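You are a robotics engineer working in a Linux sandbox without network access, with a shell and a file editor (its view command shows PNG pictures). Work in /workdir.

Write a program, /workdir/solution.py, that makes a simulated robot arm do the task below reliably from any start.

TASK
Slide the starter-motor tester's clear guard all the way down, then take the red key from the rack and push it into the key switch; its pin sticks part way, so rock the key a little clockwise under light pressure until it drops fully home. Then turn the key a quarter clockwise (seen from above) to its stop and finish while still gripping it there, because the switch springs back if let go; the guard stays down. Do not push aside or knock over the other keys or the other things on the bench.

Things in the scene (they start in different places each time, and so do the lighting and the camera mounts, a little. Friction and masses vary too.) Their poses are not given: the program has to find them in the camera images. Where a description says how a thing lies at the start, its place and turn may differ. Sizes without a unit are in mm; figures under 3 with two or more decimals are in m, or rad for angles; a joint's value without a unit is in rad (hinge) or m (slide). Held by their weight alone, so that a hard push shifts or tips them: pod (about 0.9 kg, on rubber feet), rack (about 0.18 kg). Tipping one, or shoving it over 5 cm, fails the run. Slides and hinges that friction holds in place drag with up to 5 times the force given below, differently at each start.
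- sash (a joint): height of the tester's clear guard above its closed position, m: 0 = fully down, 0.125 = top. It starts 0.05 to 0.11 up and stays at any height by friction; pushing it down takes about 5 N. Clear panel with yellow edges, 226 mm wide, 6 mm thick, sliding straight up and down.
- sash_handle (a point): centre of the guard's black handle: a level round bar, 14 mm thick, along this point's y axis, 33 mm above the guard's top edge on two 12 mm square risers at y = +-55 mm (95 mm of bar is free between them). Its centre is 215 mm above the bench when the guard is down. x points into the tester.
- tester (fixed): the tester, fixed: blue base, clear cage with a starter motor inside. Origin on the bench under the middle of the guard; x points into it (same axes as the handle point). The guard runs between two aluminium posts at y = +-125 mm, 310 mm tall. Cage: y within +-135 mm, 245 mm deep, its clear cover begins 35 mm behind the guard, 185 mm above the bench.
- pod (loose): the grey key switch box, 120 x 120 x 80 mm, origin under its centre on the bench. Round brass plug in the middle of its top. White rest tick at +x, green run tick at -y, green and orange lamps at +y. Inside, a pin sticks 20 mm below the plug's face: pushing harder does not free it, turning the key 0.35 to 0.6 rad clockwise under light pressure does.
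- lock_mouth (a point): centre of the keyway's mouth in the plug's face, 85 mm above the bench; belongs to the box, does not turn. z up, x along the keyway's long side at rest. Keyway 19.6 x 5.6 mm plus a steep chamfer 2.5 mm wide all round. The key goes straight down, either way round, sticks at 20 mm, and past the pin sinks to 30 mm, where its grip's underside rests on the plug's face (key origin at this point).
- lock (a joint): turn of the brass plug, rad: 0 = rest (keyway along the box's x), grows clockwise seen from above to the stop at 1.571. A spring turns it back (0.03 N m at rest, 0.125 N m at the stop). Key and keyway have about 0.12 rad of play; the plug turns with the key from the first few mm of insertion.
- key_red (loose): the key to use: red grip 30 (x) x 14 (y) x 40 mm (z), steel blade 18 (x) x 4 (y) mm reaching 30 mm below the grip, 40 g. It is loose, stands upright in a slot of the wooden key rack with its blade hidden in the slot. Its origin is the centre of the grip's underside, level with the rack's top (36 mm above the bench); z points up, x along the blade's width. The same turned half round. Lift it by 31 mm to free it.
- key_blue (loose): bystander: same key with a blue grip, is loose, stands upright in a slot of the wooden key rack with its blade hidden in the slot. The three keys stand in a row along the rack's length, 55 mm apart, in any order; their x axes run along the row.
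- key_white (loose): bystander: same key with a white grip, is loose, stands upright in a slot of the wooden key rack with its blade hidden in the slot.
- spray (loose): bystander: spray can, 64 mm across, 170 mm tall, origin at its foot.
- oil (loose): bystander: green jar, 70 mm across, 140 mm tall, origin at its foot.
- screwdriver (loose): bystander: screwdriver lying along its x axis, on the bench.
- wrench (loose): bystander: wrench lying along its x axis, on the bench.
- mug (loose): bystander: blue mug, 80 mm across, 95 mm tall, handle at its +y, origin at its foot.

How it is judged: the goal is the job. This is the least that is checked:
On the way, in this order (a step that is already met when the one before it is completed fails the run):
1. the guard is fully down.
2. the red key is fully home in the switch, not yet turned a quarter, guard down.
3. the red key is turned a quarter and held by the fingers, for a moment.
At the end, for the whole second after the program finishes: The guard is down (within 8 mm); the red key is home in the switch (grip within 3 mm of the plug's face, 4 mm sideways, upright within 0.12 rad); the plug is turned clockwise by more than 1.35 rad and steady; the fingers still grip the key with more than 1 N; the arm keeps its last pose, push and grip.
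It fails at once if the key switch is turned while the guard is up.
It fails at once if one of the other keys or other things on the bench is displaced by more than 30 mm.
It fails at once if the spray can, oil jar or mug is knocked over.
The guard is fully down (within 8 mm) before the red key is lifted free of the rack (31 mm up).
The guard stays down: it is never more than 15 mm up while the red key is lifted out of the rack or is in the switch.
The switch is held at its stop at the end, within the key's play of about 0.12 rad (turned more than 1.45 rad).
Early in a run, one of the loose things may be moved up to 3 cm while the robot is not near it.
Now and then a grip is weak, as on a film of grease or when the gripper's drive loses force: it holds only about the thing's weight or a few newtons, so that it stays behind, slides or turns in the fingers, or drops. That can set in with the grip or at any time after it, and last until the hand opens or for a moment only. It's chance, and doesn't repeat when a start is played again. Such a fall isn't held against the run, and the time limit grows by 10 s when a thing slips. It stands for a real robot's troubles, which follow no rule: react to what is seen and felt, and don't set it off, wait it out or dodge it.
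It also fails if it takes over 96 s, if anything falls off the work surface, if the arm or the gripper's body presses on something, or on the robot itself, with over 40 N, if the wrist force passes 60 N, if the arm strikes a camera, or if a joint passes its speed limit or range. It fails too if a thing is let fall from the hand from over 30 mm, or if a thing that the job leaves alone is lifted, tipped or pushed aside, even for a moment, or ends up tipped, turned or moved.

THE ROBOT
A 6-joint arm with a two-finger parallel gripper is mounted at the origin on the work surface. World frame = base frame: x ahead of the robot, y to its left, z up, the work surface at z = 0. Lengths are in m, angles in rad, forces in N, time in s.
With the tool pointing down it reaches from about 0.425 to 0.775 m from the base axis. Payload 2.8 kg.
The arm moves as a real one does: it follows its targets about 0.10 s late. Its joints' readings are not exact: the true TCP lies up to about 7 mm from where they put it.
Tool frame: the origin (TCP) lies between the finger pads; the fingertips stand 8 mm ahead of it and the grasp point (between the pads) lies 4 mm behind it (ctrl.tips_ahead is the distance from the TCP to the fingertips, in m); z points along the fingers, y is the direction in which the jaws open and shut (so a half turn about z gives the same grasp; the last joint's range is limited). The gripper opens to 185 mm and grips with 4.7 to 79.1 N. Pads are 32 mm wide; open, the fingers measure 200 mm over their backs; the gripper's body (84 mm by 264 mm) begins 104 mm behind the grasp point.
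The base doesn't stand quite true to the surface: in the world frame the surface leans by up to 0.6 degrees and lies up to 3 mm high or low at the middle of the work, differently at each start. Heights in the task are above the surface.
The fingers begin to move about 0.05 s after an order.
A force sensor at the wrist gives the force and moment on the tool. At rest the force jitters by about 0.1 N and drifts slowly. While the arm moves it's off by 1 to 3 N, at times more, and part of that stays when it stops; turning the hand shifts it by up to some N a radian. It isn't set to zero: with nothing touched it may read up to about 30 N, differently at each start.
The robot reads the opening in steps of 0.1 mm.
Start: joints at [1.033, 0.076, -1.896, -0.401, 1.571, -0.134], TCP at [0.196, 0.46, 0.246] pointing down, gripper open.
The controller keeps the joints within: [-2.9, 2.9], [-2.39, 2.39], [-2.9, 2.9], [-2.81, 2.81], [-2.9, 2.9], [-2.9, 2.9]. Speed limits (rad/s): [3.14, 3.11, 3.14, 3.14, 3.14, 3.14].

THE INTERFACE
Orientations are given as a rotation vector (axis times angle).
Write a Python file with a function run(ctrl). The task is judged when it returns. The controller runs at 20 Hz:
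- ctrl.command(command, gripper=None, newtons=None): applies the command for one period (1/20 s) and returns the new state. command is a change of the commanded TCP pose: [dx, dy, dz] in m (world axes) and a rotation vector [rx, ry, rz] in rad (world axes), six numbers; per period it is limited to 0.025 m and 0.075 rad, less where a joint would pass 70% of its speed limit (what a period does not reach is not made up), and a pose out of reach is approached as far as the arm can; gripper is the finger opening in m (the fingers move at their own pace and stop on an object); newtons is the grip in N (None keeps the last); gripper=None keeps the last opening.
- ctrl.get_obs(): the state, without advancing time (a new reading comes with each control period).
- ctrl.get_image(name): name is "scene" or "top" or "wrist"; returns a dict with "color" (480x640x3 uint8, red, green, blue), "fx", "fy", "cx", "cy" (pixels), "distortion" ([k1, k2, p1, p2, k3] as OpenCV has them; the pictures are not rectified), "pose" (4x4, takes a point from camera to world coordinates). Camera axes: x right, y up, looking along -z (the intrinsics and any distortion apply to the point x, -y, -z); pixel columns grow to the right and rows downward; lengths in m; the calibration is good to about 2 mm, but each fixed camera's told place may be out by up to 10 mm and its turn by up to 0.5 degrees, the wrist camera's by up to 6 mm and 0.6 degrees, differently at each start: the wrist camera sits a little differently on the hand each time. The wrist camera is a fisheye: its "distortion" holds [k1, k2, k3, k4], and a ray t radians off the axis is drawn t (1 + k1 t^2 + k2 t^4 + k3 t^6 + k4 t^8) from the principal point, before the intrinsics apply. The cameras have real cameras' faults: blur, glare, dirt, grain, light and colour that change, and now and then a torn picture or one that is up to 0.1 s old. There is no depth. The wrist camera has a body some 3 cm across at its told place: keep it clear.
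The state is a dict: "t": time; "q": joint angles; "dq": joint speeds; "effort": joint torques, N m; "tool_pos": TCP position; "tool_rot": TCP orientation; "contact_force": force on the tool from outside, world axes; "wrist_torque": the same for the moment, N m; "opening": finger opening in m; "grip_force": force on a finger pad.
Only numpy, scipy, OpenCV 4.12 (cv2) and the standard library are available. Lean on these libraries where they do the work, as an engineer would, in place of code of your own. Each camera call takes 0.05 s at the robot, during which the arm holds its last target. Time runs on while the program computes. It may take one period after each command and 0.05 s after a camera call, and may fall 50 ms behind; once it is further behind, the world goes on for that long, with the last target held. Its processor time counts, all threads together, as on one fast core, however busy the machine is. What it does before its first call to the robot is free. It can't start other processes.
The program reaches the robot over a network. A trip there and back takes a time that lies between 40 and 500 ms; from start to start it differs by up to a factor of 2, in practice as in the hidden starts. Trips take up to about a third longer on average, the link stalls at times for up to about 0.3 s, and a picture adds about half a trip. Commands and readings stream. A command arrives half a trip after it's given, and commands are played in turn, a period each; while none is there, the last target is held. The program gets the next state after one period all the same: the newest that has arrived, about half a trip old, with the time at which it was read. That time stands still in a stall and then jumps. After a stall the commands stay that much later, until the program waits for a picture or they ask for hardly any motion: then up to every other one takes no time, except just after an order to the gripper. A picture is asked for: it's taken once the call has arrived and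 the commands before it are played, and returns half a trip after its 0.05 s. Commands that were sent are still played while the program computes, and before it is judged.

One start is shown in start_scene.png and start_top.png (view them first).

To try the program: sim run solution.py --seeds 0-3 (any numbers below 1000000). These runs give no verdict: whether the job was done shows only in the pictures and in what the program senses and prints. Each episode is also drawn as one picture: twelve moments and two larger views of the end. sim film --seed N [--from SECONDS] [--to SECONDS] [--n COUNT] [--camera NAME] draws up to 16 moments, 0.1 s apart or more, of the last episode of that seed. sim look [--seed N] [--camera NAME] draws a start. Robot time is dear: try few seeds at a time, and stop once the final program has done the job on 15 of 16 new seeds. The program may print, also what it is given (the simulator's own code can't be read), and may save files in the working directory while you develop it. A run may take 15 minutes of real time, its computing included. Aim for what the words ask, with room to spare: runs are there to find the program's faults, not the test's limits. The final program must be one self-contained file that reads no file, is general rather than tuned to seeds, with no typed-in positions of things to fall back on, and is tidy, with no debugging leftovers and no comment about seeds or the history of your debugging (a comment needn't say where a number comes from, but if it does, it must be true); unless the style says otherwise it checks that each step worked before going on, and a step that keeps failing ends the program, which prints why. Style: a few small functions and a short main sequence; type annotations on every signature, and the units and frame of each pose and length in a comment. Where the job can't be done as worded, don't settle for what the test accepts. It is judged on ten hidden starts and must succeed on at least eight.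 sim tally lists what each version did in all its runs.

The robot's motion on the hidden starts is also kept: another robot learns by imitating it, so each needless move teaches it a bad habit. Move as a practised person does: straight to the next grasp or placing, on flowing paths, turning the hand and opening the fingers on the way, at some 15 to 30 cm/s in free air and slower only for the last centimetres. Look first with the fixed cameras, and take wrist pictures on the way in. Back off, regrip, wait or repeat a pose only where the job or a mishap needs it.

View /workdir/start_scene.png

View /workdir/start_top.png

```bash
cd /workdir; ls -la; sim --help; sim run --help; sim look --help; sim film --help; nproc; python3 -V
```

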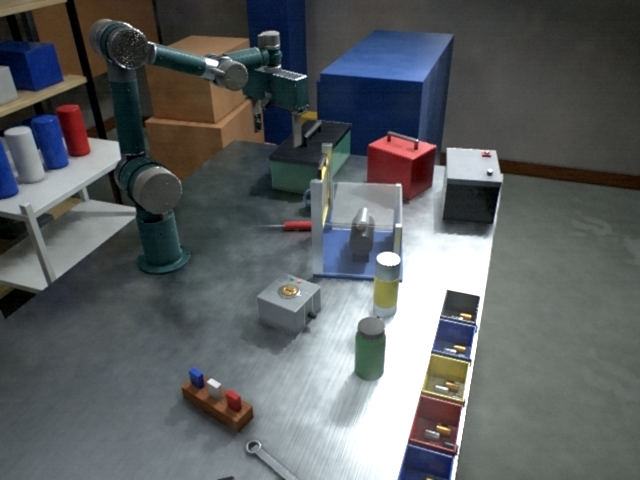

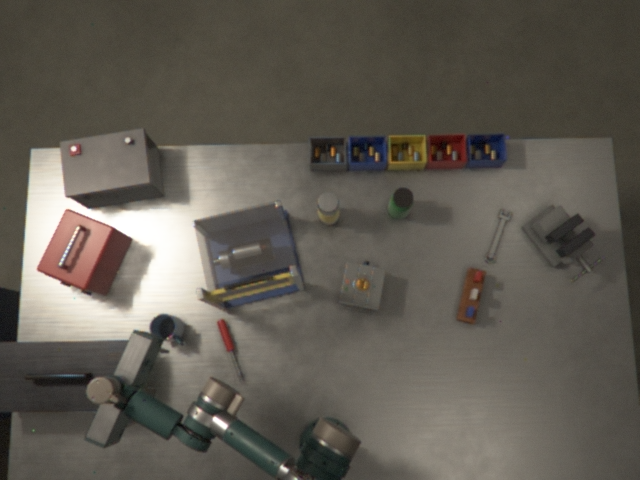

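```text
total 756
drwxr-xr-x  3 agent agent   4096 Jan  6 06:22 .
drwxr-xr-x 23 root  root    4096 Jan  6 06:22 ..
drwxr-xr-x  2 agent agent   4096 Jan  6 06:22 pics
-rw-r--r--  1 agent agent 384437 Jan  1  1970 start_scene.png
-rw-r--r--  1 agent agent 374191 Jan  1  1970 start_top.png
usage: sim [-h] {run,look,film,tally} ...

positional arguments:
  {run,look,film,tally}

options:
  -h, --help            show this help message and exit
usage: sim run [-h] [--seeds SEEDS] [--film] program

positional arguments:
  program

options:
  -h, --help     show this help message and exit
  --seeds SEEDS
  --film
usage: sim look [-h] [--seed SEED] [--camera CAMERA]

options:
  -h, --help       show this help message and exit
  --seed SEED
  --camera CAMERA
usage: sim film [-h] [--seed SEED] [--from START] [--to STOP] [--n N]
                [--camera CAMERA]

options:
  -h, --help       show this help message and exit
  --seed SEED
  --from START
  --to STOP
  --n N
  --camera CAMERA
4
Python 3.13.15
```

```bash
cd /workdir; for s in 0 1 2 3 4 5; do sim look --seed $s --camera top; sim look --seed $s --camera scene; done; sim look --seed 0 --camera wrist; sim look --seed 0; ls pics; python3 -c "import matplotlib, PIL"; pip list 2>/dev/null
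```

```text
picture: /workdir/pics/look_1.png
picture: /workdir/pics/look_2.png
picture: /workdir/pics/look_3.png
picture: /workdir/pics/look_4.png
picture: /workdir/pics/look_5.png
picture: /workdir/pics/look_6.png
picture: /workdir/pics/look_7.png
picture: /workdir/pics/look_8.png
picture: /workdir/pics/look_9.png
picture: /workdir/pics/look_10.png
picture: /workdir/pics/look_11.png
picture: /workdir/pics/look_12.png
picture: /workdir/pics/look_13.png
picture: /workdir/pics/look_14.png
look_1.png
look_10.png
look_11.png
look_12.png
look_13.png
look_14.png
look_2.png
look_3.png
look_4.png
look_5.png
look_6.png
look_7.png
look_8.png
look_9.png
Traceback (most recent call last):
  File "<string>", line 1, in <module>
    import matplotlib, PIL
ModuleNotFoundError: No module named 'matplotlib'
```

```bash
cd /workdir; cat > mont.py <<'E'
import cv2,sys,numpy as np
def mont(ims,cols):
    ims=list(ims)
    while len(ims)%cols: ims.append(np.zeros_like(ims[0]))
    return np.vstack([np.hstack(ims[i:i+cols]) for i in range(0,len(ims),cols)])
if __name__=="__main__":
    cv2.imwrite(sys.argv[1],mont([cv2.imread(f) for f in sys.argv[3:]],int(sys.argv[2])))
E
python3 mont.py a.png 3 pics/look_{1,3,5,7,9,11}.png; python3 mont.py b.png 3 pics/look_{2,4,6,8,10,12}.png
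```

View /workdir/a.png

View /workdir/b.png

View /workdir/pics/look_13.png

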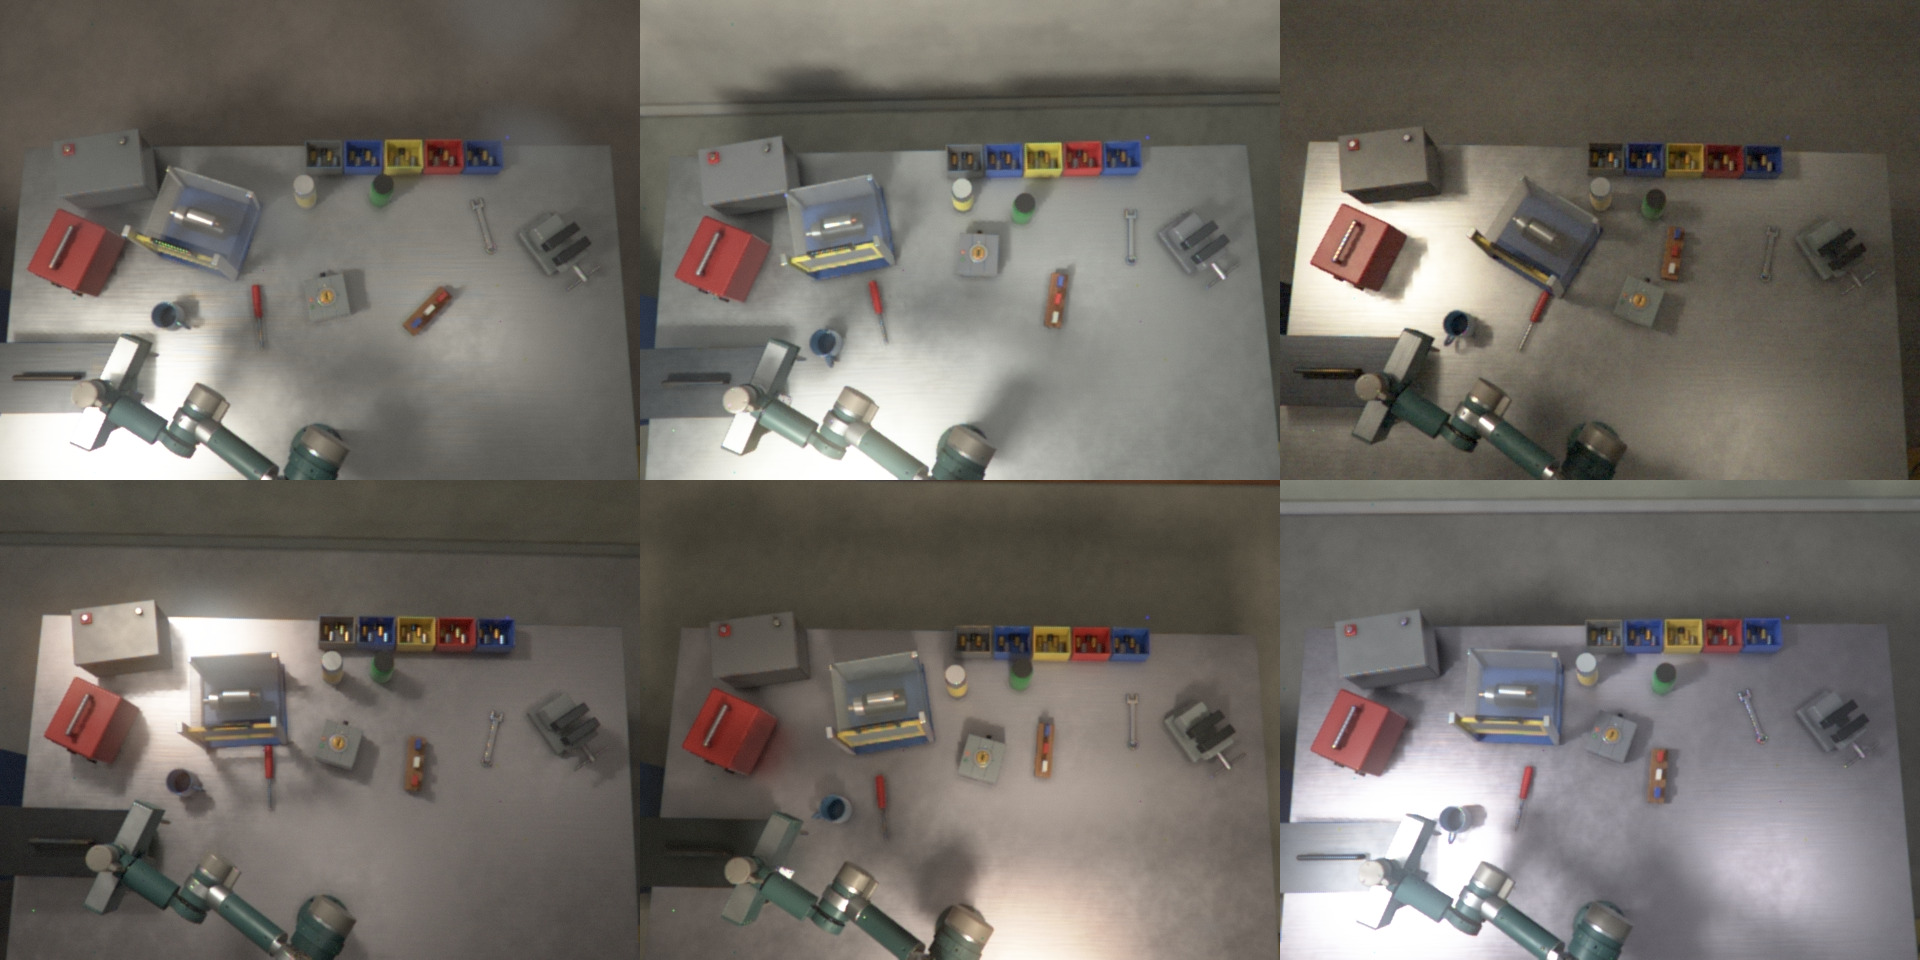

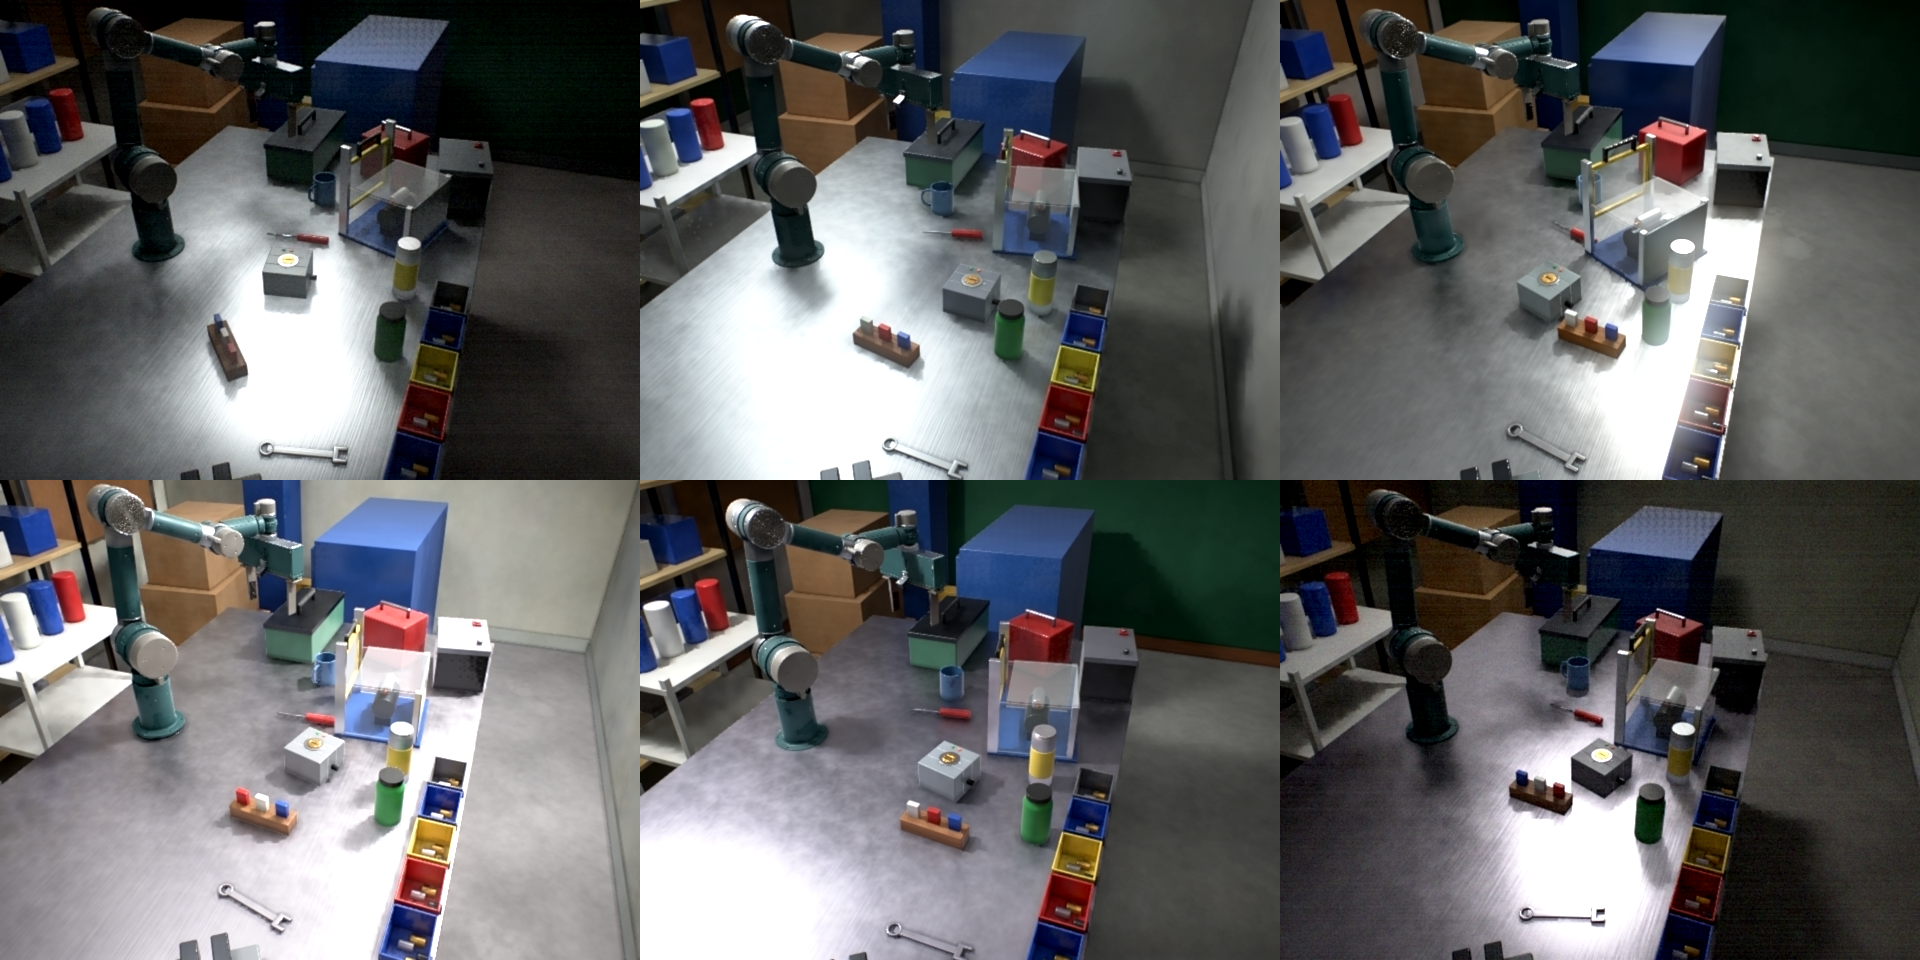

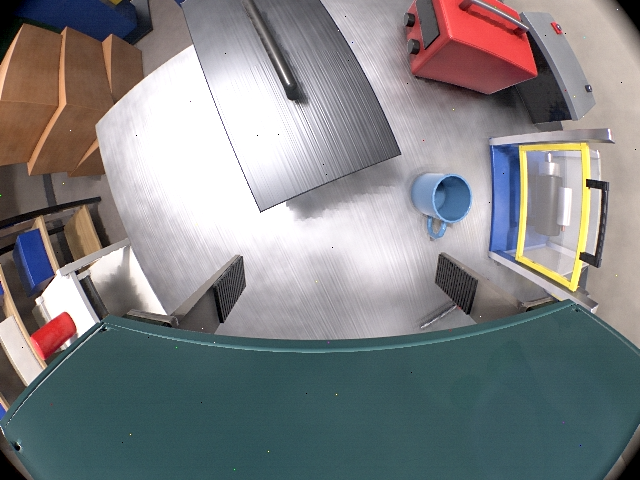

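```bash
cd /workdir; mkdir -p data; cat > grab.py <<'E'
import pickle,time,os,numpy as np
def run(ctrl):
    o=ctrl.get_obs(); d={'obs':o}
    for n in ('top','scene','wrist'):
        d[n]=ctrl.get_image(n); print(n,ctrl.get_obs()['t'])
    np.set_printoptions(precision=4,suppress=True)
    k=len(os.listdir('/workdir/data'))
    if k==0:
        print(o, [a for a in dir(ctrl) if a[0]!='_'], ctrl.tips_ahead)
        for n in ('top','scene','wrist'): print(n,{a:b for a,b in d[n].items() if a!='color'})
    name='/workdir/data/g_%d.pkl'%time.time_ns()
    pickle.dump(d,open(name,'wb')); print(name)
E
time sim run grab.py --seeds 0
```

```text
seed 0: ran (2.02 s)
  peaks (forces smoothed over 0.04 s; joint_speed as a share of its limit): {'wrist_N': 0.14, 'joint_speed': 0.0}
  printed:
    top 0.175
    scene 0.4083
    wrist 0.6667
    {'t': 0.0, 'q': array([ 1.033 ,  0.0767, -1.8964, -0.4005,  1.5708, -0.134 ]), 'dq': array([ 0.0002, -0.0005, -0.0005, -0.0001, -0.0012, -0.0003]), 'effort': array([ -0.0189, -27.6915,  23.7807,  -5.44  ,  -0.013 ,   0.01  ]), 'tool_pos': array([0.1962, 0.4594, 0.2457]), 'tool_rot': array([ 2.6211,  1.7304, -0.0027]), 'contact_force': array([  6.9237,  13.2956, -22.2693]), 'wrist_torque': array([ 0.3129, -0.4009, -0.1408]), 'grip_force': 0.0, 'opening': 0.184576} ['MotionError', 'command', 'get_image', 'get_obs', 'tips_ahead'] 0.008
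    top {'fx': 603.4666666666667, 'fy': 603.4666666666667, 'cx': 337.5, 'cy': 254.5666666666667, 'distortion': array([-0.0103,  0.    ,  0.    ,  0.    ,  0.    ]), 'pose': array([[-0.0101,  0.9844, -0.1757,  0.2639],
           [-0.9999, -0.0109, -0.0035, -0.0692],
           [-0.0054,  0.1756,  0.9844,  1.8601],
           [ 0.    ,  0.    ,  0.    ,  1.    ]])}
    scene {'fx': 536.07, 'fy': 536.07, 'cx': 319.5, 'cy': 239.5, 'distortion': array([0., 0., 0., 0., 0.]), 'pose': array([[ 0.9455, -0.181 ,  0.2706,  0.9226],
           [ 0.3256,  0.5243, -0.7868, -1.1383],
           [ 0.0006,  0.8321,  0.5547,  0.9686],
           [ 0.    ,  0.    ,  0.    ,  1.    ]])}
    wrist {'fx': 247.508, 'fy': 247.56799999999998, 'cx': 319.156, 'cy': 237.292, 'distortion': array([-0.0224,  0.0009, -0.0002, -0.0004]), 'pose': array([[ 0.919 ,  0.3824,  0.0963,  0.2089],
           [-0.3943,  0.8908,  0.2257,  0.5411],
           [ 0.0005, -0.2454,  0.9694,  0.448 ],
           [ 0.    ,  0.    ,  0.    ,  1.    ]])}
    /workdir/data/g_1799216652751174932.pkl
1 run

real	0m8.849s
user	0m0.040s
sys	0m0.017s
```

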